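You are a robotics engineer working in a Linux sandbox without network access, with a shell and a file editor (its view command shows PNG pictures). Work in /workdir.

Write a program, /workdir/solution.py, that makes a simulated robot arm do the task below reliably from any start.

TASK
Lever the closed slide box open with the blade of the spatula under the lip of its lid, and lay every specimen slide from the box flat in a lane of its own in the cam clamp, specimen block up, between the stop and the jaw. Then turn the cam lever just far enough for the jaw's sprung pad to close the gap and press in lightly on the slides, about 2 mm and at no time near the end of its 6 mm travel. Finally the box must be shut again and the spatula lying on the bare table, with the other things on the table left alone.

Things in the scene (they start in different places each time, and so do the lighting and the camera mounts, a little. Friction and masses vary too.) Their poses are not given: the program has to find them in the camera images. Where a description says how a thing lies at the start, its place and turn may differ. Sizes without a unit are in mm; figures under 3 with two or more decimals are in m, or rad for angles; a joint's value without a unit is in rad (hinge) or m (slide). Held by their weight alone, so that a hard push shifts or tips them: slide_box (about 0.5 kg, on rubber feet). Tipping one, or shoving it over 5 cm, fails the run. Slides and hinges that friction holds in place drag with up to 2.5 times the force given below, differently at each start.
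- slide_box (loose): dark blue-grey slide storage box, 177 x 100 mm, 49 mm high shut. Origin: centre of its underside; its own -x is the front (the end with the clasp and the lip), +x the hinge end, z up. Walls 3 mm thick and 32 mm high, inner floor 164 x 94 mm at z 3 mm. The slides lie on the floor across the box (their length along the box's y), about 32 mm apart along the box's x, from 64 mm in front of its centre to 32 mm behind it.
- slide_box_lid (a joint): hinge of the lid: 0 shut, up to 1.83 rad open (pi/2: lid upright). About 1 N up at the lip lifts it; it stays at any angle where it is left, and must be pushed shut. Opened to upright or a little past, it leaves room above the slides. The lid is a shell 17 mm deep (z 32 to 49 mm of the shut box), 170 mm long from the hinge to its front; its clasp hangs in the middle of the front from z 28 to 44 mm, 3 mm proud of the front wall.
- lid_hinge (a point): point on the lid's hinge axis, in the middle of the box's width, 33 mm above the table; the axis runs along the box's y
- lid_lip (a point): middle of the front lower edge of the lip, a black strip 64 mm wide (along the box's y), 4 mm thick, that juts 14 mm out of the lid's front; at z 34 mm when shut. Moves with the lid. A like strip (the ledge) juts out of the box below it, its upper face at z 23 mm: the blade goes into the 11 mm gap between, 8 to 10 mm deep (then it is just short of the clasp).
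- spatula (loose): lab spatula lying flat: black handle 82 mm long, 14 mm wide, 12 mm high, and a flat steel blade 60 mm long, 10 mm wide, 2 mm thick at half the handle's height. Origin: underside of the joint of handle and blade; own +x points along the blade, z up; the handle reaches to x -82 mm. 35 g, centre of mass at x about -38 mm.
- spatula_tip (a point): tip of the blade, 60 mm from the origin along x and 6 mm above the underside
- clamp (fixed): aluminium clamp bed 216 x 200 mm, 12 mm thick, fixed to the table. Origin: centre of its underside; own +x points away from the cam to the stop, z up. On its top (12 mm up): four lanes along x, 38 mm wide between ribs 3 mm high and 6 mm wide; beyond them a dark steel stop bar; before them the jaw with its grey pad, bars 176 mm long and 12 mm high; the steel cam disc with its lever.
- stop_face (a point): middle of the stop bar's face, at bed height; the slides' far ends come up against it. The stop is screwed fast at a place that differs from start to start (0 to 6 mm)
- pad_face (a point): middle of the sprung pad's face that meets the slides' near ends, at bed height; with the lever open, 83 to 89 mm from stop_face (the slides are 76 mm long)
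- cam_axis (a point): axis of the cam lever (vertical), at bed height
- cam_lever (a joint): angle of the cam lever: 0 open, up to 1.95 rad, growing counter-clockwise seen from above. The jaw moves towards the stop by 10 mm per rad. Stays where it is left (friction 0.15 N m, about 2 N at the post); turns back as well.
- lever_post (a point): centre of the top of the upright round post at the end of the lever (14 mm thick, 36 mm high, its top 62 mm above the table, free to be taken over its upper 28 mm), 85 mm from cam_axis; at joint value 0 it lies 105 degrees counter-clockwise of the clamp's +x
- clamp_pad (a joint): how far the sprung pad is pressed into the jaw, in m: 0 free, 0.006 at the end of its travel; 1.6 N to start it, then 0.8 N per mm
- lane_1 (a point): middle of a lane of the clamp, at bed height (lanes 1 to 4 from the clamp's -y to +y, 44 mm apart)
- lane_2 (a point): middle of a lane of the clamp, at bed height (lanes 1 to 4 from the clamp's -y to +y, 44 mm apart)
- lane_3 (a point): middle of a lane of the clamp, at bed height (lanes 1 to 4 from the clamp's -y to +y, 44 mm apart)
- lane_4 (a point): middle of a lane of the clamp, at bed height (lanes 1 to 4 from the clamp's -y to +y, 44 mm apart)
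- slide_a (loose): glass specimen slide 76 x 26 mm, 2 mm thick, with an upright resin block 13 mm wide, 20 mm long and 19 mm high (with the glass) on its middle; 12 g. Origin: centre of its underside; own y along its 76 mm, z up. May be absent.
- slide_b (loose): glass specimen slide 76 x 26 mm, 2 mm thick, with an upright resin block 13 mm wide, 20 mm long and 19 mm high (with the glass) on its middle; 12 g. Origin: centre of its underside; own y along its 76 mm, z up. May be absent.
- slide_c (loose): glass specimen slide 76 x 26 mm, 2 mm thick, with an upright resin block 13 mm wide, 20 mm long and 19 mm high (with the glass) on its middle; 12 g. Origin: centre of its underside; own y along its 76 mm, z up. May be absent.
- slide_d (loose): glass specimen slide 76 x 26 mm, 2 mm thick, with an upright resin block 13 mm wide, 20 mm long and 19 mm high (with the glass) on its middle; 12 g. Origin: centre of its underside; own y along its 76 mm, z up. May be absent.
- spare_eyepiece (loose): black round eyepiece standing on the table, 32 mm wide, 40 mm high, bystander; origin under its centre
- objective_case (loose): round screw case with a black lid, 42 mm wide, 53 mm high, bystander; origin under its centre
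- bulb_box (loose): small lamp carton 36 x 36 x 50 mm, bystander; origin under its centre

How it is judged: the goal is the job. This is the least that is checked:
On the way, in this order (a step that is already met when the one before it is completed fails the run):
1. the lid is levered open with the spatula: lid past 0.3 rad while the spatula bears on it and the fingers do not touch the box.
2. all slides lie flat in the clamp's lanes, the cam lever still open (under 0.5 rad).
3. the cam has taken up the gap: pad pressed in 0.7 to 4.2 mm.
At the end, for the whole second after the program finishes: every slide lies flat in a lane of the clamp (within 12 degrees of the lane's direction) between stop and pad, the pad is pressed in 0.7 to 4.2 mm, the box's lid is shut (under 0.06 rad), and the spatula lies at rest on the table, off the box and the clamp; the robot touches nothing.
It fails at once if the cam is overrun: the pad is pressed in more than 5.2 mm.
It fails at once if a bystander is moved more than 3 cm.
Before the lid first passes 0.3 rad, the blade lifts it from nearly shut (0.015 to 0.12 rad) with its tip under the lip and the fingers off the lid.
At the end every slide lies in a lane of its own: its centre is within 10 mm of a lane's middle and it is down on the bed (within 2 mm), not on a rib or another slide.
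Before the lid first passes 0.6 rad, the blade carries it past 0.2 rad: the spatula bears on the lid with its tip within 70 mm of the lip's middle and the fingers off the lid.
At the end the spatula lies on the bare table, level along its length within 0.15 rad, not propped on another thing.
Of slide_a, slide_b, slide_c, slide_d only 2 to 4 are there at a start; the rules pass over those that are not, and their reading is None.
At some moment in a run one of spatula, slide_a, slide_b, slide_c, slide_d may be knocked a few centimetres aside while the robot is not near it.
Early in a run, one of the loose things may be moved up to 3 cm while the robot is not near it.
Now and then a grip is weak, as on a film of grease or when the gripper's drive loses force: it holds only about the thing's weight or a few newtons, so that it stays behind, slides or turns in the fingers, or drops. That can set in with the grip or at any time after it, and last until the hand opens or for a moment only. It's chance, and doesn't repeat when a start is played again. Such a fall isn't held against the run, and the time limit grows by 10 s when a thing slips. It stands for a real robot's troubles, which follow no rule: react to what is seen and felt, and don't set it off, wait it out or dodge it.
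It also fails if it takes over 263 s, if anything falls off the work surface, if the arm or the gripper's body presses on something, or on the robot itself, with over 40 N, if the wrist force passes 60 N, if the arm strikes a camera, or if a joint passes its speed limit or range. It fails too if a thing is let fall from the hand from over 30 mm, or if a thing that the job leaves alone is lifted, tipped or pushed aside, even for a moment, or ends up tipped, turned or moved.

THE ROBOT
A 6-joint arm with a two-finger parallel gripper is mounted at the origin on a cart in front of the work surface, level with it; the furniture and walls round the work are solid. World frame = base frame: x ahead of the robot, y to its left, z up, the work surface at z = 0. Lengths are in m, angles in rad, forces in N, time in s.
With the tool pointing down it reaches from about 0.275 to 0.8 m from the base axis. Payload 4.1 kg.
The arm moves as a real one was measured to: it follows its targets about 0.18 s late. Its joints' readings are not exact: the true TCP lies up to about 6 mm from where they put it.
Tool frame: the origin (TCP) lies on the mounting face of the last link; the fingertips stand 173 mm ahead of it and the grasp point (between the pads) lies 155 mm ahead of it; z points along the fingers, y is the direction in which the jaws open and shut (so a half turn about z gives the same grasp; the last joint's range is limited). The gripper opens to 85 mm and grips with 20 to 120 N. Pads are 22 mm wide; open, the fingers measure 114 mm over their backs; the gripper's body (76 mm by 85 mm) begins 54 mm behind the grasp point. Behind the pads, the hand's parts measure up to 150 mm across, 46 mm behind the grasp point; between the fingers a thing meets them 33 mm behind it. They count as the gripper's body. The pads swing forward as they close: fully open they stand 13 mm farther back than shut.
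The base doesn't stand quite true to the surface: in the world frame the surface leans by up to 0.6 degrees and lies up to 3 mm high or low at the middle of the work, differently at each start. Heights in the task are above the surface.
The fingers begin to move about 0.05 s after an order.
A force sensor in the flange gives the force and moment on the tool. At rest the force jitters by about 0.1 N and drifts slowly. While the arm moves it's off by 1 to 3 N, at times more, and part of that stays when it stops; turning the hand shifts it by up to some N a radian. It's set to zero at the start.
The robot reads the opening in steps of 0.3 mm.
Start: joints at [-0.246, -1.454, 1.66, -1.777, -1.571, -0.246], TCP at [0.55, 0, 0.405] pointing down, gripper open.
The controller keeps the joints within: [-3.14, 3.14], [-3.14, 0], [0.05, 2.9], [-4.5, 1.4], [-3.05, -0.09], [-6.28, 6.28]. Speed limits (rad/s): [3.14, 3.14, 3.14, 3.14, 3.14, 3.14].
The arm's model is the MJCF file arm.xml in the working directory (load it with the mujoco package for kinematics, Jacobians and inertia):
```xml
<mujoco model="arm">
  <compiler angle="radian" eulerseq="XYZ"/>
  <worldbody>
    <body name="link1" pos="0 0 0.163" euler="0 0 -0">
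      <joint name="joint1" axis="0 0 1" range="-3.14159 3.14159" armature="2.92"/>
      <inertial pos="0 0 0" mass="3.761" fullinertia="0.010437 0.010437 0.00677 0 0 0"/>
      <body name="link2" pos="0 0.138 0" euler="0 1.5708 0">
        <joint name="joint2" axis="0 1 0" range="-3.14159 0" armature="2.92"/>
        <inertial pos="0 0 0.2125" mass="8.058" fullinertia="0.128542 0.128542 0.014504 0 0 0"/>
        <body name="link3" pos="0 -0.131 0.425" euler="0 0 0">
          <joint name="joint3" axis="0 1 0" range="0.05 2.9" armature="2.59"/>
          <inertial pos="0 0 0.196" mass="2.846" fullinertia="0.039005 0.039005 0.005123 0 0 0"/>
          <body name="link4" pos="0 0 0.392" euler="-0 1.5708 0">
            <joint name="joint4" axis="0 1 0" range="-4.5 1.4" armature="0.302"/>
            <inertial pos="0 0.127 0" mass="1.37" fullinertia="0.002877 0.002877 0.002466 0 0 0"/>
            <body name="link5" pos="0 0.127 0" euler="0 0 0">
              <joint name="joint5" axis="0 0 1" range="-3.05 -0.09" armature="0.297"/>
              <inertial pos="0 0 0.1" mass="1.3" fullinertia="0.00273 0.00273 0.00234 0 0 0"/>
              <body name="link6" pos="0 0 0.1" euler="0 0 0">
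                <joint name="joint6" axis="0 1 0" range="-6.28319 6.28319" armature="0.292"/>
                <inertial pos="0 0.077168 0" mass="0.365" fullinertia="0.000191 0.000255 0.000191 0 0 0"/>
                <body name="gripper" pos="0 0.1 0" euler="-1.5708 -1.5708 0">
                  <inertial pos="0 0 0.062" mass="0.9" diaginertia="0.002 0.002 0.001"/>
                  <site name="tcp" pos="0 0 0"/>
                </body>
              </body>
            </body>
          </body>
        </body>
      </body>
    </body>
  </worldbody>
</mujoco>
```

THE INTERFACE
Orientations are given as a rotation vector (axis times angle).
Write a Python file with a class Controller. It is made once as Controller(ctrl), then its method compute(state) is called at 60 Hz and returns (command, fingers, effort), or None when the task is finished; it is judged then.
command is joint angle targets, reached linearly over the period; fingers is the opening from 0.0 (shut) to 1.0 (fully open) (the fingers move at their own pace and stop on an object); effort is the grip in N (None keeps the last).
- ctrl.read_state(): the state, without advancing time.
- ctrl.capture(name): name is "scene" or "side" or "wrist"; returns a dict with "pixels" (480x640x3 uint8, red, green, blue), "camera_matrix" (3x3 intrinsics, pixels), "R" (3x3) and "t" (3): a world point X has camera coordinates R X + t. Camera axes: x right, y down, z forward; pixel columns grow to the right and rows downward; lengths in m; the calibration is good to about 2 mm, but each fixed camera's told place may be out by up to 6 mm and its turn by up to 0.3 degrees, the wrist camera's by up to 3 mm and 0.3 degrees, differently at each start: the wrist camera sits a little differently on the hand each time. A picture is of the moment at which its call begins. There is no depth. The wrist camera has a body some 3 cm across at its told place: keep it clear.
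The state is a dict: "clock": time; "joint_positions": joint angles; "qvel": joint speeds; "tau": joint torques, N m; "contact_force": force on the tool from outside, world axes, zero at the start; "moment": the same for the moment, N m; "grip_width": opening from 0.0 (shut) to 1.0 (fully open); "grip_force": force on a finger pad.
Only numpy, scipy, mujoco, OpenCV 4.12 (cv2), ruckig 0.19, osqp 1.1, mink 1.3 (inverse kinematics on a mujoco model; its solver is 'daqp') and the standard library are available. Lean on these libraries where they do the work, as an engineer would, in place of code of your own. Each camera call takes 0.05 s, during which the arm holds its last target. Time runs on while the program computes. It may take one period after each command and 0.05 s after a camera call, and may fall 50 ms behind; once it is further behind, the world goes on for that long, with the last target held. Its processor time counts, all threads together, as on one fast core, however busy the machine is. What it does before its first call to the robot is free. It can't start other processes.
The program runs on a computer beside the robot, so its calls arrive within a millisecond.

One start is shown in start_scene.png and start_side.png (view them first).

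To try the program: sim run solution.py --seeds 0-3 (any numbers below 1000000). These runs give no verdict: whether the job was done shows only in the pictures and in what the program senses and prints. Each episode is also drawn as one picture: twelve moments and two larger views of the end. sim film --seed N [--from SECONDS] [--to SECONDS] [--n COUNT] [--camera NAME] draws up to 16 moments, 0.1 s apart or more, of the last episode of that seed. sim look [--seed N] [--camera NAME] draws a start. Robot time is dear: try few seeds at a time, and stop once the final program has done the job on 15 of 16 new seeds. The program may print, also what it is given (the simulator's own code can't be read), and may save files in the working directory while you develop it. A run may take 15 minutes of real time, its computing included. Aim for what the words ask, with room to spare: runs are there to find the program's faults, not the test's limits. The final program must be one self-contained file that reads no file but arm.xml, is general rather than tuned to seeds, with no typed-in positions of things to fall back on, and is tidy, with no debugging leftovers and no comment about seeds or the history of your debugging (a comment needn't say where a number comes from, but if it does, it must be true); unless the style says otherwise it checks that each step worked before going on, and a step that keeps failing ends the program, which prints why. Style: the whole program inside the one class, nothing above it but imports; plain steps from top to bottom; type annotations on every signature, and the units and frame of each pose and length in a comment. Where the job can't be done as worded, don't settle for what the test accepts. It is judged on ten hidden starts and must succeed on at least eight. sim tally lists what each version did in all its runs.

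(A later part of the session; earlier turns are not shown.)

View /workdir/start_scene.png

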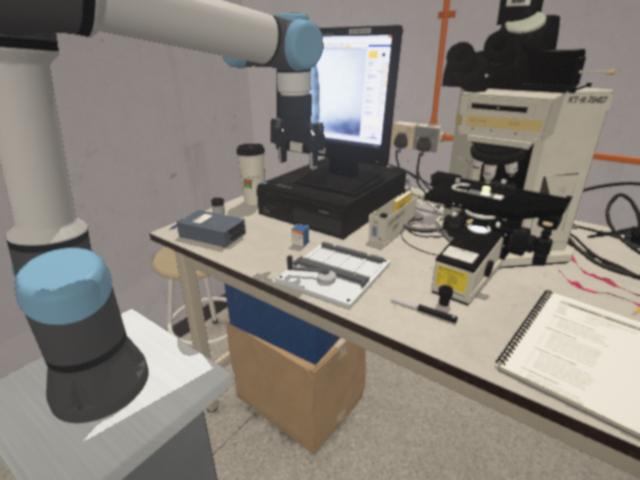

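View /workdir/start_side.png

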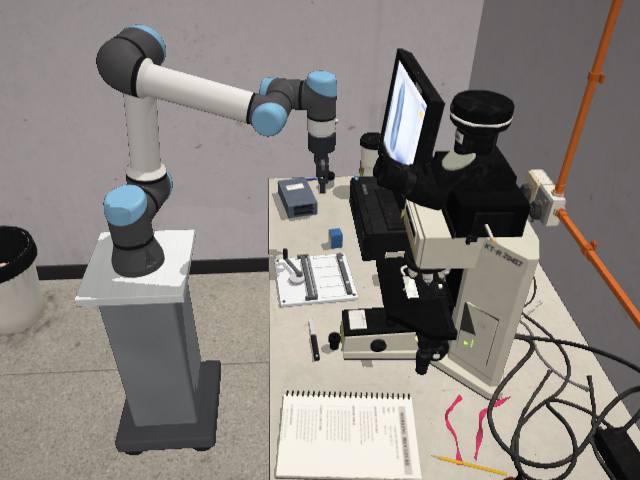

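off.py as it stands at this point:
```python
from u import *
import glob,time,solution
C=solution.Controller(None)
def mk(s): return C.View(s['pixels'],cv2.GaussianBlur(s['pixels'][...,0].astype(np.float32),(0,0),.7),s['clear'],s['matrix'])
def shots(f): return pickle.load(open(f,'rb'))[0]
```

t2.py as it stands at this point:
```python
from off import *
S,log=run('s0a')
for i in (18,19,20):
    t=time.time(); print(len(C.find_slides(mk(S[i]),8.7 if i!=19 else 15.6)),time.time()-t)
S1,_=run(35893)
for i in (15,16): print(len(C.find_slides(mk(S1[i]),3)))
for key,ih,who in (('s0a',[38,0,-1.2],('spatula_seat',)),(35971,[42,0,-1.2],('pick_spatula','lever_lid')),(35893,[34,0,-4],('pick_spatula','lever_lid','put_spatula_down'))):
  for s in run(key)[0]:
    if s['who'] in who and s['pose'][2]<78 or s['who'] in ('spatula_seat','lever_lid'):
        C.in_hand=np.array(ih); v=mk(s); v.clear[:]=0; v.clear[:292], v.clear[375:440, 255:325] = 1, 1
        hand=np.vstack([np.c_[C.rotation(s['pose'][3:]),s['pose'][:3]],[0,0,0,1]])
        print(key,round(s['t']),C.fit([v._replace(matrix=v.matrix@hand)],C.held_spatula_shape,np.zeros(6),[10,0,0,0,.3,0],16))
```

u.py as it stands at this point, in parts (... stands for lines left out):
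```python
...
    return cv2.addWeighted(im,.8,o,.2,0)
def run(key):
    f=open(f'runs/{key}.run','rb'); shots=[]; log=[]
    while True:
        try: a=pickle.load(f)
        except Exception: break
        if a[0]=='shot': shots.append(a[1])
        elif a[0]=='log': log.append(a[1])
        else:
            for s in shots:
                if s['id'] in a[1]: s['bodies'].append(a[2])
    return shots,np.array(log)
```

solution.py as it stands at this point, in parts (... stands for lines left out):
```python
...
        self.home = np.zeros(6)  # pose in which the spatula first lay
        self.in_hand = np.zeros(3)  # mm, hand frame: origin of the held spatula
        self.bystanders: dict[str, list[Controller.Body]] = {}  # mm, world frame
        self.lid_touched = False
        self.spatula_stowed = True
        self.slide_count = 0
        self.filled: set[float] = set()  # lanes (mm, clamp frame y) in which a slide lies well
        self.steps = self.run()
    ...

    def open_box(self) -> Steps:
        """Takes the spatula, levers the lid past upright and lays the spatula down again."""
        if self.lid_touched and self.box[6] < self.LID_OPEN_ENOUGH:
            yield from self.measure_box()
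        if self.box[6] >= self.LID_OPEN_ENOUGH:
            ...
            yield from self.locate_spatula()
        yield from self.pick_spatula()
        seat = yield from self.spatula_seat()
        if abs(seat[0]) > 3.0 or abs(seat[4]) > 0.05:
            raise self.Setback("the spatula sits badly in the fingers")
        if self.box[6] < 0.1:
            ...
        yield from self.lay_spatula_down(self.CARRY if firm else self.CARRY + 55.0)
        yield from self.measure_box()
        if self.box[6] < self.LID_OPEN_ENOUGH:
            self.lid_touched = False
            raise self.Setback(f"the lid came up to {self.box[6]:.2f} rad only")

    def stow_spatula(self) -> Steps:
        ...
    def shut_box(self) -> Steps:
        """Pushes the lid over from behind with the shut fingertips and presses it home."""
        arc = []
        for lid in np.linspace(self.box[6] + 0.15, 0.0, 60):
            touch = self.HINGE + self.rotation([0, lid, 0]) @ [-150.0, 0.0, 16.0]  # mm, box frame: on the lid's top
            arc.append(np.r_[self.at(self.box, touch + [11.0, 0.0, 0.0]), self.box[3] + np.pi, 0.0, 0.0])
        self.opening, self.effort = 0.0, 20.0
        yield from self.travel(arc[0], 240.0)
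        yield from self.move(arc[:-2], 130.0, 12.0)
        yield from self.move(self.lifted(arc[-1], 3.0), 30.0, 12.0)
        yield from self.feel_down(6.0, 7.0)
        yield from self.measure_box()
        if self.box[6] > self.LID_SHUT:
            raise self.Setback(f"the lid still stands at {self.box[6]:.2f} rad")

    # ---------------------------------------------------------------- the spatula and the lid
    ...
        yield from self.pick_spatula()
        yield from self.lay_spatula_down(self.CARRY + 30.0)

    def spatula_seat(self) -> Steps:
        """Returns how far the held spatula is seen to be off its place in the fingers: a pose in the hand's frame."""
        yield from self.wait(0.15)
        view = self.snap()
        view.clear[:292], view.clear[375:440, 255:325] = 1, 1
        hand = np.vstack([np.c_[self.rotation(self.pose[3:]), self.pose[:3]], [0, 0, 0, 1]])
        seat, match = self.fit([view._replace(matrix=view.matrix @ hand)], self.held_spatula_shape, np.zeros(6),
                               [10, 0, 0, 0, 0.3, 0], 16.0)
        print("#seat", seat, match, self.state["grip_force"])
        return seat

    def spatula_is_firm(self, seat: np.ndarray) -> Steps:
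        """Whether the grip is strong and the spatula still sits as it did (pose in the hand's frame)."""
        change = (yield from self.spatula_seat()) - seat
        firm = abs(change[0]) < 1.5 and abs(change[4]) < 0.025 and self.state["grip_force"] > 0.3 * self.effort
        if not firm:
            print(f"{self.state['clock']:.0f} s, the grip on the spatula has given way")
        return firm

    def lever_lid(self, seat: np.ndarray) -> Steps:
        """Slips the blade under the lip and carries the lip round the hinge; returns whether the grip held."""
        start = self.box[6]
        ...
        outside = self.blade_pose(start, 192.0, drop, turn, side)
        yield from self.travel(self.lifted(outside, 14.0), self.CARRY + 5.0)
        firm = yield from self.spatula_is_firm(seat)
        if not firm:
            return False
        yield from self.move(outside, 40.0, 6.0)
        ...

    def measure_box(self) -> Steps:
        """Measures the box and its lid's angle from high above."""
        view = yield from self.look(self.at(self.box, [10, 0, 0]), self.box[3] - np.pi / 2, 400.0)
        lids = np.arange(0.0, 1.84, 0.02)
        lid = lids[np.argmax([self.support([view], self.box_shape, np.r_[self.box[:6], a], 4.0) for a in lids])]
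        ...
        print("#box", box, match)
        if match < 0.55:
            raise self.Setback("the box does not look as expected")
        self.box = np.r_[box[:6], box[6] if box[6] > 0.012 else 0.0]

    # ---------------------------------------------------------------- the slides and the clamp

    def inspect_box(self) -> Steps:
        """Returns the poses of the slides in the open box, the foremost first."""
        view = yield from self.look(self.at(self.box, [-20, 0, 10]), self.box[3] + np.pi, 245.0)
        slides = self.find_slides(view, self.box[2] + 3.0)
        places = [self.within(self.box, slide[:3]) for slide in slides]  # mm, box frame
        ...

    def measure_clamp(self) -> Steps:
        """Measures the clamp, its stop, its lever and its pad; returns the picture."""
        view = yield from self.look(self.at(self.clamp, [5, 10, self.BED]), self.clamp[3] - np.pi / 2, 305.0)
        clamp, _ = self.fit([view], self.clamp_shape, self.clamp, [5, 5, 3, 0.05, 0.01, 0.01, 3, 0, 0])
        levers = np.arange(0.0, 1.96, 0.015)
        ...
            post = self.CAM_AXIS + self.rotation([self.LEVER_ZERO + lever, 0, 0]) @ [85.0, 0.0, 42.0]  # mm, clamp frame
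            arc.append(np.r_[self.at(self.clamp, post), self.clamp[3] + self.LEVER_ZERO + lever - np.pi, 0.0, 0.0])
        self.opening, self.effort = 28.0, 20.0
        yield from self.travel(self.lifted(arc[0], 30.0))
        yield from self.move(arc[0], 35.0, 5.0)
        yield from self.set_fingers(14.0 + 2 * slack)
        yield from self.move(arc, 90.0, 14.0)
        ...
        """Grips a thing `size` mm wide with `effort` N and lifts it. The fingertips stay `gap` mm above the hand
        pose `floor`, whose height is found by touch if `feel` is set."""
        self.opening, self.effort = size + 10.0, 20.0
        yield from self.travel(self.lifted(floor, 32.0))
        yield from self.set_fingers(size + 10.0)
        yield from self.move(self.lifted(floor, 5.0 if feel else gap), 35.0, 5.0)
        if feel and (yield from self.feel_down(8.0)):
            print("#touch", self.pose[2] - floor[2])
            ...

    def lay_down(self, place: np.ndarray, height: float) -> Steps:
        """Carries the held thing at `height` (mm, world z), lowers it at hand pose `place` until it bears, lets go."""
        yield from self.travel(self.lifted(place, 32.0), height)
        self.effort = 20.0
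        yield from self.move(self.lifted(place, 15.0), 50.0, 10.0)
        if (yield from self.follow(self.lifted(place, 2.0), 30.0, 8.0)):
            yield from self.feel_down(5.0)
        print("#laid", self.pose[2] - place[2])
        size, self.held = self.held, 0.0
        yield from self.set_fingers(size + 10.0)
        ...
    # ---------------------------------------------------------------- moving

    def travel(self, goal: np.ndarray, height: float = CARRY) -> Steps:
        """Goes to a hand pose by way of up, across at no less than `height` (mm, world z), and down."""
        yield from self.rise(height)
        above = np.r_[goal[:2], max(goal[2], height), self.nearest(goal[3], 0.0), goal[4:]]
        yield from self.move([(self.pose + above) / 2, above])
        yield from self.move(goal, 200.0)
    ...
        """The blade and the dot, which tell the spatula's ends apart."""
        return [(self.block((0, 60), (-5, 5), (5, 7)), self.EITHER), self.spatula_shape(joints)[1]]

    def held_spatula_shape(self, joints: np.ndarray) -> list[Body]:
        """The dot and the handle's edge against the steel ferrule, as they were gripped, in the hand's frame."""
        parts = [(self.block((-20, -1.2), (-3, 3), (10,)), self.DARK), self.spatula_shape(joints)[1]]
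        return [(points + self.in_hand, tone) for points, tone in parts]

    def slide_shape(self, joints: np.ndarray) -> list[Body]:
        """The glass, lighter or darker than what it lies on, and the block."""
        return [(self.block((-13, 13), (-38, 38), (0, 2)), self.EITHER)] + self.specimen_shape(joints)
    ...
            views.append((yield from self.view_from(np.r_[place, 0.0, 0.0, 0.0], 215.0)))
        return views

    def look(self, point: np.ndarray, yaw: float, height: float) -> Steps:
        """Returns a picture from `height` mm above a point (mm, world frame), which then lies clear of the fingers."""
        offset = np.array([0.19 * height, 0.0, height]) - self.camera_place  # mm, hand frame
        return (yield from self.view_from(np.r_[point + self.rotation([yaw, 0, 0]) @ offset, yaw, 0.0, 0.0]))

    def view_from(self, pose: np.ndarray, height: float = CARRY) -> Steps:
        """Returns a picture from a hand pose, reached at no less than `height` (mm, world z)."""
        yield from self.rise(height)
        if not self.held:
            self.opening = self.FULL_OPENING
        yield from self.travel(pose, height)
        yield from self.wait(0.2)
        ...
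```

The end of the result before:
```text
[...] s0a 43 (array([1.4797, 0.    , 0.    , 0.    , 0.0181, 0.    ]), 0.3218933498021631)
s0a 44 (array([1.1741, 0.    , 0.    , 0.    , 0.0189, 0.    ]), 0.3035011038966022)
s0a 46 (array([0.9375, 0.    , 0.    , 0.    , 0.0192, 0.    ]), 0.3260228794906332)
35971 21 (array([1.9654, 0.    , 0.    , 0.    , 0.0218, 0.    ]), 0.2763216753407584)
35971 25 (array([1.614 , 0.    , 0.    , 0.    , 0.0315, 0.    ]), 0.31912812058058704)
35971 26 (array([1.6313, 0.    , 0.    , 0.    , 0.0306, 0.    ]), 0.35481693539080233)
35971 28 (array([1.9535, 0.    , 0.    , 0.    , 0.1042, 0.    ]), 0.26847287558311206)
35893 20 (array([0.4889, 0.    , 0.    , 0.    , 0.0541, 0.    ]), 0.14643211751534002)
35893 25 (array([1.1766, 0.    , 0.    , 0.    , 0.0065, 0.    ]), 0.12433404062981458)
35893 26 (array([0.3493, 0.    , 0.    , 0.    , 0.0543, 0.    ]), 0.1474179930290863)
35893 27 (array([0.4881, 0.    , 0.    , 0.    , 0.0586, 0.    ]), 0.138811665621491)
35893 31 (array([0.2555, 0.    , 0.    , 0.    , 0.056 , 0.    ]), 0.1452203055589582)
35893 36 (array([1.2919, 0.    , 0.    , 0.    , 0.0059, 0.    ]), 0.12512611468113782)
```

```bash
cd /workdir; cat > t2.py <<'E'
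from off import *
ims=[]
for key,ih,idx in ((35893,[34,0,-4],(8,9,10)),('s0a',[38,0,-1.2],(10,12))):
  for i in idx:
    s=run(key)[0][i]; C.in_hand=np.array(ih); im=zoom(s['pixels'],220,190,120,260,3,.6)
    for p,_ in C.held_spatula_shape([])+[(C.spatula_shape([])[0][0]+ih,0)]: cv2.polylines(im,[(cv2.convexHull(((C.project(mk(s),C.at(s['pose'],p))-[220,190]+.5)*3-.5).astype(np.float32))*16).astype(np.int32)],1,(0,0,255),1,cv2.LINE_AA,4)
    ims.append(im)
cv2.imwrite('a.png',np.hstack(ims))
E
python3 t2.py
```

View /workdir/a.png

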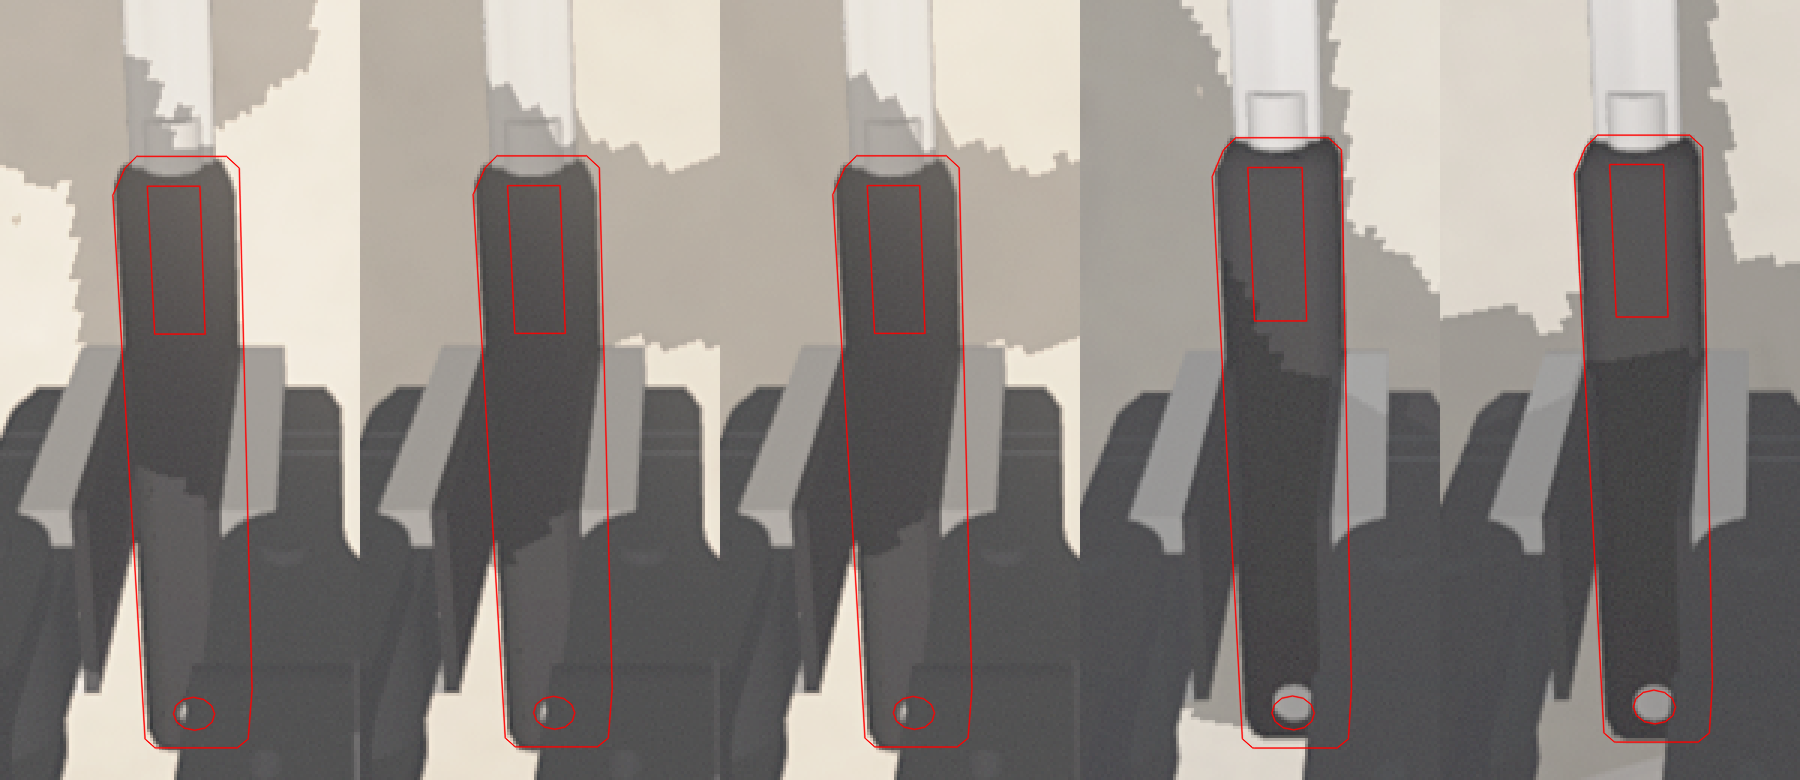

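```bash
cd /workdir; python3 - <<'E'
s=open('solution.py').read()
def rep(a,b,new):
    global s
    i=s.index(a); j=s.index(b,i); s=s[:i]+new+s[j:]
def sub(a,b):
    global s
    assert a in s,a; s=s.replace(a,b)
rep("    def spatula_seat(","        if not firm:\n            print",'''    def spatula_seat(self) -> Steps:
        """Returns how far (mm, hand frame x) the front end of the held handle appears to be off its place; sliding
        and turning in the fingers both shift it."""
        yield from self.wait(0.15)
        view = self.snap()
        shifts = np.arange(-14.0, 14.0, 0.1)
        u, v = np.float32(self.project(view, self.at(self.pose, [self.in_hand + [x, 0, 10] for x in shifts]))).T
        level = np.log(cv2.remap(view.red, u[None], v[None], cv2.INTER_CUBIC, borderMode=cv2.BORDER_REPLICATE)[0] + 30.0)
        print("#seat", shifts[3 + np.argmax(level[6:] - level[:-6])].round(1), round(self.state["grip_force"]))
        return shifts[3 + np.argmax(level[6:] - level[:-6])]

    def spatula_is_firm(self, seat: float) -> Steps:
        """Whether the grip is strong and the handle still has this seat (mm, hand frame x)."""
        firm = abs((yield from self.spatula_seat()) - seat) < 1.0 and self.state["grip_force"] > 0.3 * self.effort
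''')
sub("if abs(seat[0]) > 3.0 or abs(seat[4]) > 0.05:","if abs(seat) > 3.0:")
sub("def lever_lid(self, seat: np.ndarray)","def lever_lid(self, seat: float)")
rep("    def held_spatula_shape","    def slide_shape","")
rep("    def look(","    def view_from",'''    def look(self, point: np.ndarray, yaw: float, height: float) -> Steps:
        """Returns a picture from `height` mm straight above a point (mm, world frame), or from higher if the lid is
        in the way. The hand leans so that the point lies midway between the fingers and the picture's top."""
        angles = [yaw, -0.15, 0.0]
        pose = np.r_[point + [0.0, 0.0, height] - self.rotation(angles) @ self.camera_place, angles]
        while not self.clears_lid([pose]):
            pose = self.lifted(pose, 20.0)
        return (yield from self.view_from(pose))

''')
rep('''        yield from self.rise(height)
        above = np.r_''',"    def rise(",'''        while True:
            above = np.r_[goal[:2], max(goal[2], height), self.nearest(goal[3], 0.0), goal[4:]]
            way = np.linspace(self.lifted(self.pose, max(height - self.pose[2], 0.0)), above, 15)
            if self.clears_lid(way):
                break
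            height += 20.0
        yield from self.rise(height)
        yield from self.move(way)
        yield from self.move(goal, 200.0)

    def clears_lid(self, poses: Sequence[np.ndarray]) -> bool:
        """Whether the hand, as wide open as it is or is about to be, clears the box in all these poses."""
        spheres = self.hand_spheres(max(self.width(), self.opening))
        return self.clearance(poses, spheres, self.box_parts()).min() > 3.0

''')
sub("height` (mm, world z), and down.","height` (mm, world z) and clear of the lid,\n        and down.")
sub("self.at(self.box, [-20, 0, 10]), self.box[3] + np.pi, 245.0)","self.at(self.box, [-15, 0, 10]), self.box[3] - np.pi / 2, 255.0)")
sub("self.at(self.clamp, [5, 10, self.BED])","self.at(self.clamp, [10, 5, self.BED])")
sub("""        view = yield from self.look(self.at(self.box, [10, 0, 0])""","""        yield from self.rise(230.0 if self.lid_touched else 0.0)
        view = yield from self.look(self.at(self.box, [10, 0, 0])""")
sub("""        if self.lid_touched and self.box[6] < self.LID_OPEN_ENOUGH:""","""        if self.lid_touched:""")
sub("""            self.lid_touched = False
            raise self.Setback(f"the lid came""","""            raise self.Setback(f"the lid came""")
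sub("""box[6] if box[6] > 0.012 else 0.0]
""","""box[6] if box[6] > 0.012 else 0.0]
        self.lid_touched = False
""")
sub("self.lid_touched = False\n        self.spatula_stowed = True\n        self.slide","self.lid_touched = False  # whether the lid may have moved since it was measured\n        self.spatula_stowed = True\n        self.slide")
sub("""        self.opening, self.effort = 0.0, 20.0
        yield from self.travel(arc[0], 240.0)""","""        self.opening, self.effort = 0.0, 20.0
        yield from self.travel(arc[0], 235.0)
        self.lid_touched = True""")
sub("""        arc = []
        for lid in np.linspace(self.box[6] + 0.15""","""        if self.lid_touched:
            yield from self.measure_box()
        arc = []
        for lid in np.linspace(self.box[6] + 0.15""")
sub("""        yield from self.feel_down(6.0, 7.0)
""","""        yield from self.feel_down(6.0, 7.0)
        yield from self.rise(self.CARRY)
        self.box[6], self.lid_touched = 0.0, False
""")
sub("""        yield from self.travel(self.lifted(place, 32.0), height)
        self.effort = 20.0
        yield from self.move(self.lifted(place, 15.0), 50.0, 10.0)
        if (yield from self.follow(self.lifted(place, 2.0), 30.0, 8.0)):
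            yield from self.feel_down(5.0)
""","""        yield from self.travel(self.lifted(place, 26.0), height)
        self.effort = 20.0
        if (yield from self.follow(self.lifted(place, 2.5), 25.0, 8.0)):
            yield from self.feel_down(5.0)
        elif self.pose[2] > place[2] + 14.0:
            raise self.Setback("something is in the way of laying it down")
""")
sub("self.lifted(floor, 32.0)","self.lifted(floor, 28.0)"); sub("5.0 if feel else gap), 35.0, 5.0)","5.0 if feel else gap), 25.0, 5.0)")
sub("self.lifted(arc[0], 30.0)","self.lifted(arc[0], 26.0)"); sub("self.move(arc[0], 35.0, 5.0)","self.move(arc[0], 25.0, 5.0)")
open('solution.py','w').write(s)
E
cat solution.py devtail.py > dev.py; sim run dev.py --seeds 0 | grep -v -E "#find|# (carton|eye)"
```

```text
seed 0: ran (131.33 s, 5.72 s of it while the program computed)
  peaks (forces smoothed over 0.04 s; joint_speed as a share of its limit): {'wrist_N': 19.17, 'joint_speed': 0.61}
  printed:
    key 35432
    #camera [ 1.192  1.412 -1.845] 0.8443052883117755
    #clamp [535.609 -78.819   3.41    0.142  -0.005   0.008  80.825   0.129  -0.039] 0.9661062141364397 0.9012226901961118 -7.53145630517794
    #spatula [ 426.878 -336.147    0.192    1.794    0.006    0.   ] 0.9499074097243099
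    #pick -38.0 0.0 65.89041556820473
    #touch 1.517751844339533
    #seat 0.1 81
    #shut box [497.771 298.2     5.359   1.362  -0.014   0.001   0.   ] 0.9552812216601698
    #approach (np.float64(0.0), 0.0) 49.79655621154325
    #seat -0.2 81
    #seat 0.1 81
    #seat -0.1 81
    #seat -0.4 81
    #seat -0.6 81
    #laid 2.219423608068384
    #box [497.666 299.258   5.254   1.362  -0.013   0.001   1.715] 0.9328259528335792
    #spots [30. 30. 23. 11. 11.  4.  3.]
    #cand [451.987 444.678   8.254   0.643] 0.16 0.21
    #cand [504.253 331.075   8.254   1.314] 0.92 0.79
    #cand [486.133 267.999   8.254   1.331] 0.93 0.86
    #cand [479.994 237.563   8.254   1.356] 0.85 0.6
    #cand [506.172 226.702   8.254   1.361] 0.53 0.43
    #cand [529.456 320.513   8.254   0.972] 0.27 0.36
    #cand [434.515 212.519   8.254   1.545] 0.26 0.29
    #in box [[32.5, 0.2, 2.6], [-32.9, 4.8, 3.4], [-64.0, 4.5, 3.8]]
    #slide [479.994 237.563   8.254   1.356   0.      0.   ] 0.0 11.837984353153388
    #laid -0.4133663330795727
    #clamp [535.571 -78.699   3.341   0.142  -0.006   0.008  80.824   0.129  -0.04 ] 0.9609993036413104 0.8980065512986407 -7.530081528102869
    #spots [27.  8.]
    #cand [565.977  -8.852  15.341   1.708] 0.81 0.85
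    #cand [475.435   6.393  15.341   1.272] 0.2 0.32
    #on clamp 1.0 -1.1 0.005
    #spots [30. 28. 24.  7.  3.  2.]
    #cand [451.443 444.338   8.254   0.673] 0.15 0.2
    #cand [504.225 331.137   8.254   1.314] 0.93 0.79
    #cand [486.12  268.066   8.254   1.331] 0.93 0.86
    #cand [434.357 211.065   8.254   1.56 ] 0.26 0.3
    #cand [529.423 320.444   8.254   0.971] 0.25 0.35
    #cand [510.944 259.966   8.254   1.261] 0.4 0.5
    #in box [[32.6, 0.2, 2.6], [-32.9, 4.8, 3.4]]
    #slide [486.12  268.066   8.254   1.331   0.      0.   ] 0.0 11.837984353153402
    #laid -0.28744911031400733
    #clamp [535.573 -78.64    3.494   0.142  -0.006   0.008  80.778   0.13   -0.034] 0.966913319398362 0.8968534717987554 -7.479883565220007
    #spots [41. 27.  8.]
    #cand [572.316 -51.931  15.494   1.718] 0.9 0.85
    #cand [565.971  -8.934  15.494   1.707] 0.82 0.85
    #cand [475.367   6.459  15.494   1.272] 0.21 0.37
    #on clamp 1.2 -0.7 0.005
    #on clamp 1.0 -1.2 0.006
    #spots [30. 28.  7.  3.]
    #cand [451.179 444.22    8.254   0.682] 0.14 0.18
    #cand [504.224 331.139   8.254   1.314] 0.93 0.79
    #cand [434.38  211.074   8.254   1.558] 0.25 0.3
    #cand [529.839 320.128   8.254   1.101] 0.29 0.4
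    #in box [[32.6, 0.2, 2.6]]
    #slide [504.224 331.139   8.254   1.314   0.      0.   ] 0.0 7.1029074803348635
    #laid -0.613908185419568
    #clamp [535.565 -78.643   3.494   0.142  -0.005   0.008  80.788   0.13   -0.03 ] 0.9638672822651576 0.8985435503719004 -7.489804509879079
    #spots [41. 27. 27.  8.]
    #cand [572.304 -51.89   15.494   1.718] 0.91 0.85
    #cand [565.983  -8.95   15.494   1.704] 0.79 0.85
    #cand [578.705 -95.108  15.494   1.718] 0.82 0.87
    #cand [475.484   6.27   15.494   1.271] 0.2 0.33
    #on clamp 1.2 -0.6 0.005
    #on clamp 1.0 -1.2 0.008
    #on clamp 1.4 -0.3 0.005
    #spots [32.  9.]
    #cand [451.192 444.276   8.254   0.678] 0.15 0.19
    #cand [434.564 210.958   8.254   1.56 ] 0.24 0.31
    #in box []
    #clamp [535.615 -78.762   3.407   0.142  -0.006   0.008  80.804   0.13   -0.04 ] 0.9661863897691846 0.8893078567091741 -7.5052355945801
    #spots [42. 27. 25.  5.]
    #cand [572.345 -51.967  15.407   1.717] 0.9 0.85
    #cand [566.002  -8.995  15.407   1.707] 0.82 0.85
    #cand [578.759 -95.25   15.407   1.713] 0.83 0.88
    #cand [477.325   7.453  15.407   1.425] 0.19 0.28
    #on clamp 1.2 -0.6 0.005
    #on clamp 1.0 -1.1 0.006
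    #on clamp 1.4 -0.3 0.001
    #clamp [535.574 -78.606   3.476   0.142  -0.006   0.008  80.82    1.065   1.754] 0.9592801227941602 0.9138940998388593 1.8322338637298685
    #spots [41. 27. 27.  9.  4.  2.]
    #cand [574.957 -51.722  15.476   1.713] 0.92 0.85
    #cand [581.145 -94.844  15.476   1.717] 0.86 0.88
    #cand [568.838  -8.607  15.476   1.706] 0.86 0.85
    #cand [476.015   5.524  15.476   1.054] 0.15 0.27
    #cand [594.462 -10.148  15.476   0.138] 0.33 0.28
    #cand [601.834 -51.482  15.476   1.579] 0.34 0.51
    #on clamp 0.0 -0.9 0.0
    #on clamp 0.0 -0.4 0.004
    #on clamp 0.0 -1.3 0.007
    #box [497.634 298.853   5.394   1.362  -0.014   0.001  -0.006] 0.9702899001058362
    #spatula [ 381.008 -332.486    0.226    1.89     0.007    0.   ] 0.9361483119652698
    #pick -38.0 0.0 104.70905838394246
    #touch 1.5043768862903837
    #laid 4.940170598544428
    #spatula [ 456.426 -336.838    0.066    1.796    0.004    0.   ] 0.947346332055151
    #clamp [535.568 -78.58    3.427   0.142  -0.006   0.009  80.842   1.066   1.743] 0.9588749412140943 0.9078956232023233 1.8133671298811862
    #spots [40. 27. 26.  8.  3.  2.]
    #cand [574.993 -51.685  15.427   1.715] 0.93 0.85
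    #cand [568.836  -8.607  15.427   1.705] 0.86 0.85
    #cand [581.18  -94.888  15.427   1.716] 0.86 0.88
    #cand [475.826   6.459  15.427   1.218] 0.19 0.35
    #cand [596.609 -11.034  15.427   2.343] 0.31 0.37
    #cand [601.867 -51.33   15.427   1.41 ] 0.34 0.42
    #on clamp 0.0 -0.9 0.002
    #on clamp 0.0 -1.3 0.008
    #on clamp 0.0 -0.5 0.003
    Done: 3 slides clamped, pad pressed in 1.7 mm, lid at 0.000 rad, spatula on the table
seed 0 drawn, picture: /workdir/pics/film_27_0.png
1 run
```

View /workdir/pics/film_27_0.png

```bash
cd /workdir; for s in 2 3 4 5; do (sim run dev.py --seeds $s > out_$s.txt 2>&1); done; cat out_{2,3,4,5}.txt | grep -v -E "#find|# (carton|eye)|#cand|#spots"
```

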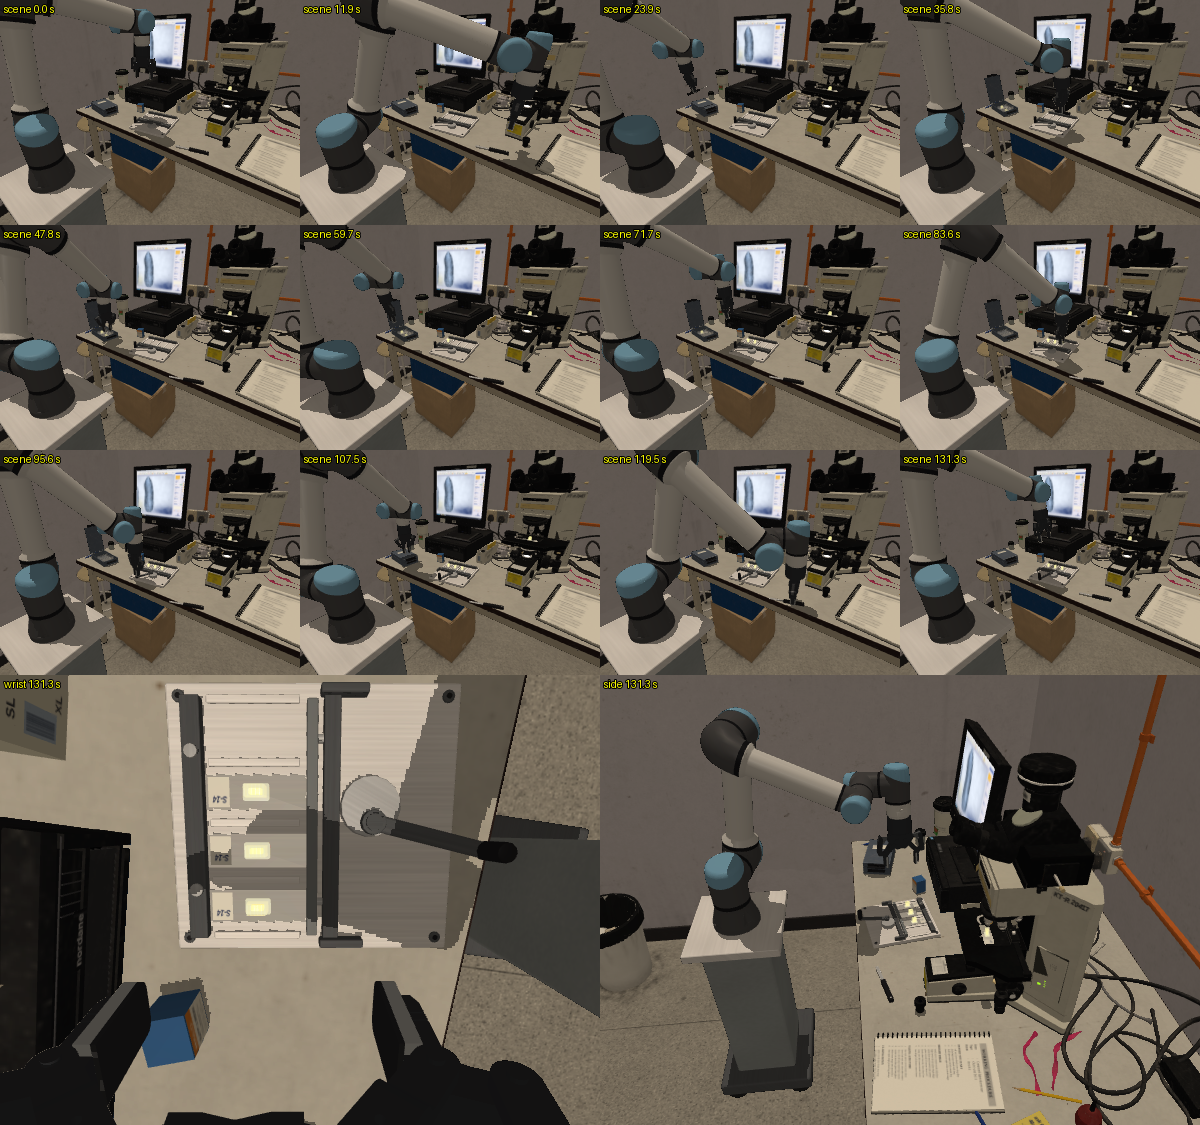

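```text
seed 2: ran (201.13 s, 9.13 s of it while the program computed)
  peaks (forces smoothed over 0.04 s; joint_speed as a share of its limit): {'wrist_N': 53.6, 'joint_speed': 0.61}
  printed:
    key 36328
    #camera [ 1.751  0.768 -0.332] 0.8468852957187173
    #clamp [530.839 -99.743   0.539   0.052  -0.005   0.008  84.166   0.02   -0.03 ] 0.9590096366385916 0.8660385070359119 -11.965765804140474
    #spatula [ 509.732 -310.901   -3.184    1.794   -0.002    0.   ] 0.9406724181307548
    #pick -38.0 -0.25 7.529775663709202
    #touch 1.223253575723076
    #seat 0.4 76
    #shut box [502.642 305.433   2.53    1.516  -0.009  -0.001   0.   ] 0.9639103386942623
    #approach (np.float64(0.0), 0.0) 49.58220965322221
    #seat -0.0 76
    #seat 0.3 76
    #seat 0.1 76
    #seat -0.2 76
    #seat -0.7 76
    33 s, the grip on the spatula has given way
    #laid 3.938727678657523
    #box [502.269 306.025   2.391   1.517  -0.008  -0.001   1.716] 0.8828726516018931
    #in box [[33.6, 1.8, 2.7], [-0.7, 1.6, 3.0], [-33.4, 1.6, 3.3], [-69.8, -25.1, 3.6], [-64.2, 2.6, 3.5]]
    #stray [495.976 242.357   5.105   1.484   0.      0.   ] 0.9011646686631788
    #slide [495.976 242.357   5.105   1.484   0.      0.   ] 0.0 11.958302762226005
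    #touch 0.21166741539002665
    #laid -2.5
    #clamp [530.739 -99.683   0.41    0.052  -0.004   0.007  84.242   0.02   -0.043] 0.9587197423504024 0.9174340852567564 -12.037707495503298
    #in box [[33.7, 1.8, 2.7], [-0.7, 1.7, 3.0], [-33.3, 1.6, 3.3], [-34.7, -26.2, 3.3]]
    #stray [498.295 273.058   4.765   1.47    0.      0.   ] 0.9360217122635862
    #slide [498.295 273.058   4.765   1.47    0.      0.   ] 0.0 11.618731276779549
    #touch 0.7049142403557269
    80 s, load_slides: something is in the way of laying it down
    #laid 0.653872196178817
    #clamp [530.811 -99.735   0.505   0.052  -0.004   0.007  84.22    0.02   -0.032] 0.964773620752805 0.9162420301475179 -12.01652706191554
    #in box [[33.7, 1.8, 2.7], [-0.6, 1.7, 3.0], [-33.1, 2.5, 3.3]]
    #slide [498.04  273.093   5.391   1.459   0.      0.   ] 0.0 12.244743285340846
    99 s, load_slides: something is in the way of laying it down
    #laid 0.31552673288972954
    #clamp [530.817 -99.736   0.528   0.052  -0.004   0.007  84.196   0.02   -0.025] 0.9592396575589822 0.9078742113399455 -11.992326506335402
    #in box [[33.7, 1.8, 2.7], [-0.7, 1.7, 3.0], [-33.0, 2.7, 3.3], [-34.8, -25.1, 3.3]]
    #stray [497.255 273.396   4.616   1.454   0.      0.   ] 0.93813029215406
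    #slide [497.255 273.396   4.616   1.454   0.      0.   ] 0.0 11.469960946339675
    #touch 0.8659736349401754
    124 s, load_slides: something is in the way of laying it down
    #laid 0.765318928097301
    #clamp [530.815 -99.736   0.525   0.052  -0.004   0.007  84.2     0.02   -0.023] 0.9596630970914045 0.9079026385036997 -11.996332587187283
    #in box [[33.7, 1.8, 2.7], [-0.7, 1.7, 3.0], [-32.8, 3.5, 3.3]]
    #slide [497.048 273.437   5.391   1.445   0.      0.   ] 0.0 12.244743285340846
    143 s, load_slides: something is in the way of laying it down
    #laid -2.5
    #clamp [530.818 -99.74    0.531   0.052  -0.004   0.007  84.198   0.02   -0.02 ] 0.9596851451033044 0.9151381940402142 -11.995085253965613
    #in box [[33.7, 1.8, 2.7], [-0.7, 1.7, 3.0], [-32.6, 2.6, 3.3]]
    #slide [497.965 273.571   5.391   1.432   0.      0.   ] 0.0 12.244743285340846
    162 s, load_slides: something is in the way of laying it down
    #laid 0.321021328506923
    #clamp [530.82  -99.748   0.544   0.052  -0.004   0.007  84.191   0.02   -0.021] 0.9612144201329645 0.907918171955226 -11.989250237605347
    #in box [[33.7, 1.8, 2.7], [-0.7, 1.7, 3.0], [-32.5, 2.8, 3.3]]
    #slide [497.75  273.658   5.391   1.428   0.      0.   ] 0.0 12.244743285340839
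    181 s, load_slides: something is in the way of laying it down
    #laid 0.31631639958379054
    #clamp [530.82  -99.747   0.543   0.052  -0.004   0.008  84.191   0.02   -0.018] 0.9599321198660399 0.9083809870230753 -11.989607703774794
    #in box [[33.7, 1.8, 2.7], [-0.7, 1.7, 3.0], [-32.5, 3.0, 3.3]]
    #slide [497.528 273.743   5.391   1.425   0.      0.   ] 0.0 12.244743285340846
    200 s, load_slides: something is in the way of laying it down
    Gave up: load_slides: something is in the way of laying it down (7 tries)
seed 2 drawn, picture: /workdir/pics/film_28_2.png
1 run
seed 3: ran (105.95 s, 5.2 s of it while the program computed)
  peaks (forces smoothed over 0.04 s; joint_speed as a share of its limit): {'wrist_N': 10.53, 'joint_speed': 0.59}
  printed:
    key 35532
    #camera [-0.649  0.523 -2.089] 0.8302216492894171
    #clamp [ 519.4   -112.768   -1.933    0.078   -0.016    0.005   84.795    0.143    0.005] 0.9412343367393881 0.9152660504417939 -11.369119865980736
    #spatula [ 455.977 -392.791   -4.863    1.624    0.005    0.   ] 0.9467837036052246
    #pick -38.0 0.0 20.498335224309102
    #touch 1.5875600944136794
    #seat 0.5 81
    #shut box [513.721 225.239  -1.013   1.623  -0.009  -0.008   0.   ] 0.9565006395697686
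    #approach (np.float64(0.08726646259971647), 0.0) 19.972473189813172
    #seat 0.2 81
    #seat 0.4 81
    #seat 0.2 81
    #seat -0.1 81
    #seat -0.3 84
    #laid 2.440829939470863
    #box [513.396 226.242  -1.074   1.625  -0.008  -0.009   1.715] 0.9399646598121467
    #in box [[-1.3, 0.5, 3.0], [59.7, 6.6, 2.6]]
    #slide [512.931 224.881   1.926   1.589   0.      0.   ] 0.0 11.888289908959962
    #laid -0.4384328225473517
    #clamp [ 519.372 -112.689   -2.055    0.078   -0.019    0.004   84.785    0.142   -0.032] 0.9383661139900275 0.8932544227407159 -11.365143086177483
    #on clamp 0.8 0.2 0.006
    #in box [[59.8, 6.7, 2.6]]
    #slide [503.491 285.525   1.926   1.695   0.      0.   ] 0.3 11.137329614397835
    #laid -0.5360236625849986
    #clamp [ 519.46  -112.687   -1.955    0.078   -0.02     0.005   84.737    0.142   -0.024] 0.9398056332921019 0.8968541303227388 -11.318226771078727
    #on clamp 0.8 0.2 0.005
    #on clamp 0.9 0.0 0.006
    #in box []
    #clamp [ 519.386 -112.755   -1.981    0.078   -0.019    0.005   84.75     0.142   -0.003] 0.9391362882664194 0.8979045279529867 -11.33059484615319
    #on clamp 0.8 0.1 0.006
    #on clamp 0.8 -0.0 0.012
    #clamp [ 519.423 -112.657   -2.02     0.078   -0.019    0.005   84.733    1.456    1.695] 0.9372909814658861 0.9129144972945344 1.825834709554968
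    #on clamp 0.1 0.1 0.002
    #on clamp 0.2 0.1 0.014
    #box [513.429 225.966  -0.972   1.624  -0.008  -0.009  -0.003] 0.9623220507214857
    #spatula [ 455.61  -382.887   -5.228    1.624    0.01     0.   ] 0.9472632109879439
    #clamp [ 519.422 -112.628   -1.956    0.078   -0.019    0.006   84.71     1.457    1.737] 0.9352765276935904 0.9190383758686543 1.856707415249744
    #on clamp 0.2 0.0 0.002
    #on clamp 0.2 0.1 0.016
    Done: 2 slides clamped, pad pressed in 1.7 mm, lid at 0.000 rad, spatula on the table
seed 3 drawn, picture: /workdir/pics/film_29_3.png
1 run
seed 4: ran (125.25 s, 5.42 s of it while the program computed)
  peaks (forces smoothed over 0.04 s; joint_speed as a share of its limit): {'wrist_N': 6.6, 'joint_speed': 0.6}
  printed:
    key 35971
    #camera [-0.801  0.492  1.564] 0.7946263424310289
    #clamp [527.597 -80.864   4.244   0.136  -0.      0.     82.874   0.043  -0.022] 0.9711037557316221 0.8953080227631062 -10.44256062661782
    #spatula [ 478.164 -343.137    3.498    1.451    0.017    0.   ] 0.9451589607234473
    #pick -30.0 -0.04999999999999999 8.295450313951676
    #touch 1.0294462520580714
    #seat 0.4 81
    #shut box [518.205 213.392   3.635   1.386  -0.002   0.002   0.   ] 0.9621333000552187
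    #approach (np.float64(0.6108652381980153), -10.0) 13.897439628631979
    #seat 0.1 81
    #seat 0.6 80
    #seat 0.4 81
    #seat 0.1 81
    #seat -0.3 81
    #laid 2.375489294011995
    #box [517.983 214.195   3.687   1.385  -0.001   0.004   1.714] 0.9125583280107746
    #in box [[33.3, 4.8, 2.9], [-64.4, -1.9, 3.1], [-68.6, -29.6, 3.2]]
    #stray [508.09  150.219   6.393   1.38    0.      0.   ] 0.8844302941581963
    #slide [508.09  150.219   6.393   1.38    0.      0.   ] 0.0 12.406470647017969
    #touch 0.5777529212041941
    #laid -0.7575950181400266
    #clamp [527.521 -80.773   4.333   0.136   0.002   0.001  82.868   0.044  -0.004] 0.9714226644533497 0.9266809070956301 -10.429071856835165
    #on clamp 0.2 0.1 0.0
    #in box [[33.4, 4.9, 2.9], [-186.6, -80.5, 3.5]]
    #slide [519.389 247.907   6.687   1.396   0.      0.   ] 0.0 6.66758028263223
    #laid -0.3440832116599921
    #clamp [527.517 -80.752   4.362   0.136   0.003   0.001  82.868   0.044  -0.002] 0.9720914680328139 0.9280854770094475 -10.426601854302149
    #on clamp 0.2 0.0 0.001
    #on clamp 0.4 0.1 0.007
    #in box [[-186.7, -80.1, 3.5]]
    81 s, load_slides: a slide is missing
    #clamp [527.591 -80.771   4.332   0.137   0.002   0.001  82.867   0.044  -0.007] 0.9713141926007104 0.9284733994204897 -10.431351015176048
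    #on clamp 0.2 -0.1 0.001
    #on clamp 0.4 0.1 0.004
    #in box []
    88 s, load_slides: a slide is missing
    #clamp [527.597 -80.786   4.348   0.136   0.002   0.001  82.857   0.044  -0.003] 0.9722952599204734 0.9290811025919956 -10.421666755408893
    #on clamp 0.2 -0.1 0.0
    #on clamp 0.3 0.1 0.005
    #in box []
    96 s, load_slides: a slide is missing
    #clamp [527.591 -80.792   4.332   0.136   0.002   0.001  82.869   0.044  -0.006] 0.9726492549014853 0.9284756502662724 -10.43256616010106
    #on clamp 0.2 -0.1 0.0
    #on clamp 0.3 0.1 0.005
    #in box []
    103 s, load_slides: a slide is missing
    #clamp [527.598 -80.79    4.335   0.137   0.002   0.001  82.861   0.044   0.001] 0.9730753855613653 0.9303397230750999 -10.425545015337306
    #on clamp 0.3 -0.1 0.001
    #on clamp 0.3 0.1 0.006
    #in box [[-186.6, -80.5, 3.5]]
    111 s, load_slides: a slide is missing
    #clamp [527.59  -80.786   4.328   0.137   0.002   0.001  82.871   0.044  -0.005] 0.9730154206483248 0.9293159757594084 -10.433953891842805
    #on clamp 0.2 -0.1 0.001
    #on clamp 0.3 0.1 0.005
    #in box [[-186.5, -80.5, 3.5]]
    119 s, load_slides: a slide is missing
    #clamp [527.592 -80.785   4.322   0.136   0.002   0.001  82.872   0.044   0.   ] 0.9729279700204498 0.928735553363625 -10.435621307170777
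    #on clamp 0.2 -0.1 0.0
    #on clamp 0.3 0.1 0.006
    #in box [[-186.3, -81.1, 3.5]]
    Traceback (most recent call last):
      File "/workdir/dev.py", line 1089, in compute
        try: return super().compute(state)
                    ~~~~~~~~~~~~~~~^^^^^^^
      File "/workdir/dev.py", line 98, in compute
        next(self.steps)
        ~~~~^^^^^^^^^^^^
      File "/workdir/dev.py", line 116, in run
        yield from self.attempt(self.load_slides, 7)
      File "/workdir/dev.py", line 130, in attempt
        return (yield from step())
                ^^^^^^^^^^^^^^^^^
      File "/workdir/dev.py", line 202, in load_slides
        yield from self.transfer(loose[0] if loose else (yield from self.seek_slide()))
                                                         ^^^^^^^^^^^^^^^^^^^^^^^^^^^^
      File "/workdir/dev.py", line 422, in seek_slide
        view = yield from self.look(point, self.box[3] + np.pi, 290.0)
               ^^^^^^^^^^^^^^^^^^^^^^^^^^^^^^^^^^^^^^^^^^^^^^^^^^^^^^^
      File "/workdir/dev.py", line 788, in look
        return (yield from self.view_from(pose))
                ^^^^^^^^^^^^^^^^^^^^^^^^^^^^^^^
      File "/workdir/dev.py", line 797, in view_from
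        return self.snap()
               ~~~~~~~~~^^
      File "/workdir/dev.py", line 1078, in snap
        self.emit('shot', dict(t=self.state['clock'], who=f.f_code.co_name, pixels=v.pixels, matrix=v.matrix, clear=v.clear, pose=self.pose.copy(), id=id(v.pixels), bodies=[]))
        ~~~~~~~~~^^^^^^^^^^^^^^^^^^^^^^^^^^^^^^^^^^^^^^^^^^^^^^^^^^^^^^^^^^^^^^^^^^^^^^^^^^^^^^^^^^^^^^^^^^^^^^^^^^^^^^^^^^^^^^^^^^^^^^^^^^^^^^^^^^^^^^^^^^^^^^^^^^^^^^^^^^^^^^^
      File "/workdir/dev.py", line 1073, in emit
        pickle.dump(a, self.out); self.out.flush()
        ~~~~~~~~~~~^^^^^^^^^^^^^
    OSError: [Errno 27] File too large
seed 4 drawn, picture: /workdir/pics/film_30_4.png
1 run
seed 5: ran (105.91 s, 5.09 s of it while the program computed)
  peaks (forces smoothed over 0.04 s; joint_speed as a share of its limit): {'wrist_N': 8.76, 'joint_speed': 0.61}
  printed:
    key 34942
    #camera [-2.511  1.09   0.658] 0.8151211885976634
    #clamp [ 538.016 -135.468   -0.522    0.112   -0.009    0.008   79.707    0.005   -0.052] 0.9358083979069787 0.8349205879408341 -7.659162142036891
    #spatula [ 463.805 -341.121   -4.319    1.545    0.001    0.   ] 0.9588589792318516
    #pick -38.0 0.0 20.44417783156291
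    #touch 1.53857830107414
    #seat 0.3 82
    #shut box [493.142 301.836   2.886   1.574  -0.013  -0.      0.   ] 0.9639245467609475
    #approach (np.float64(0.0), 0.0) 88.90220255505136
    #seat -0.1 82
    #seat 0.4 81
    #seat -0.1 82
    #seat -0.3 82
    #seat -0.5 82
    #laid 2.0583510614565714
    #box [492.77  302.511   2.864   1.573  -0.013  -0.001   1.716] 0.8983887801922195
    #in box [[31.2, -0.4, 2.6], [-66.4, -1.5, 3.8]]
    #slide [494.435 236.059   5.864   1.607   0.      0.   ] 0.0 11.906784965030127
    #laid -0.12278423999026344
    #clamp [ 537.959 -135.415   -0.489    0.112   -0.007    0.009   79.714    0.004   -0.065] 0.9431271594917588 0.9217950005014768 -7.671967180921641
    #on clamp 0.0 -0.3 0.003
    #in box [[31.2, -0.3, 2.6]]
    #slide [493.031 333.711   5.864   1.527   0.      0.   ] 0.0 8.467301557757366
    #laid -0.9034881248734905
    #clamp [ 537.959 -135.373   -0.433    0.112   -0.007    0.009   79.698    0.004   -0.055] 0.9382627106501816 0.920675242351789 -7.655133410278822
    #on clamp 0.1 0.3 0.005
    #on clamp 2.7 -6.3 0.002
    #in box []
    #clamp [ 537.969 -135.449   -0.411    0.112   -0.006    0.009   79.713    0.004   -0.042] 0.9444354584312753 0.9221885753787105 -7.67179521936734
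    #on clamp 2.7 -6.1 0.003
    #on clamp 0.1 0.1 0.01
    #clamp [ 537.985 -135.391   -0.438    0.112   -0.005    0.009   79.692    0.952    1.707] 0.948173564570452 0.8984267919783926 1.828672475026707
    #on clamp 0.0 0.4 0.004
    #on clamp 0.1 -6.3 0.002
    #box [492.805 302.196   2.981   1.574  -0.013  -0.001  -0.004] 0.9686893998332158
    #spatula [ 444.045 -361.012   -4.779    1.544   -0.001    0.   ] 0.9572855039630448
    #clamp [ 537.982 -135.376   -0.45     0.112   -0.006    0.009   79.694    0.953    1.673] 0.9482267373401392 0.8999486609591172 1.8341061234523295
    #on clamp 0.0 0.3 0.003
    #on clamp 0.1 -6.2 0.001
    Done: 2 slides clamped, pad pressed in 1.7 mm, lid at 0.000 rad, spatula on the table
seed 5 drawn, picture: /workdir/pics/film_31_5.png
1 run
```

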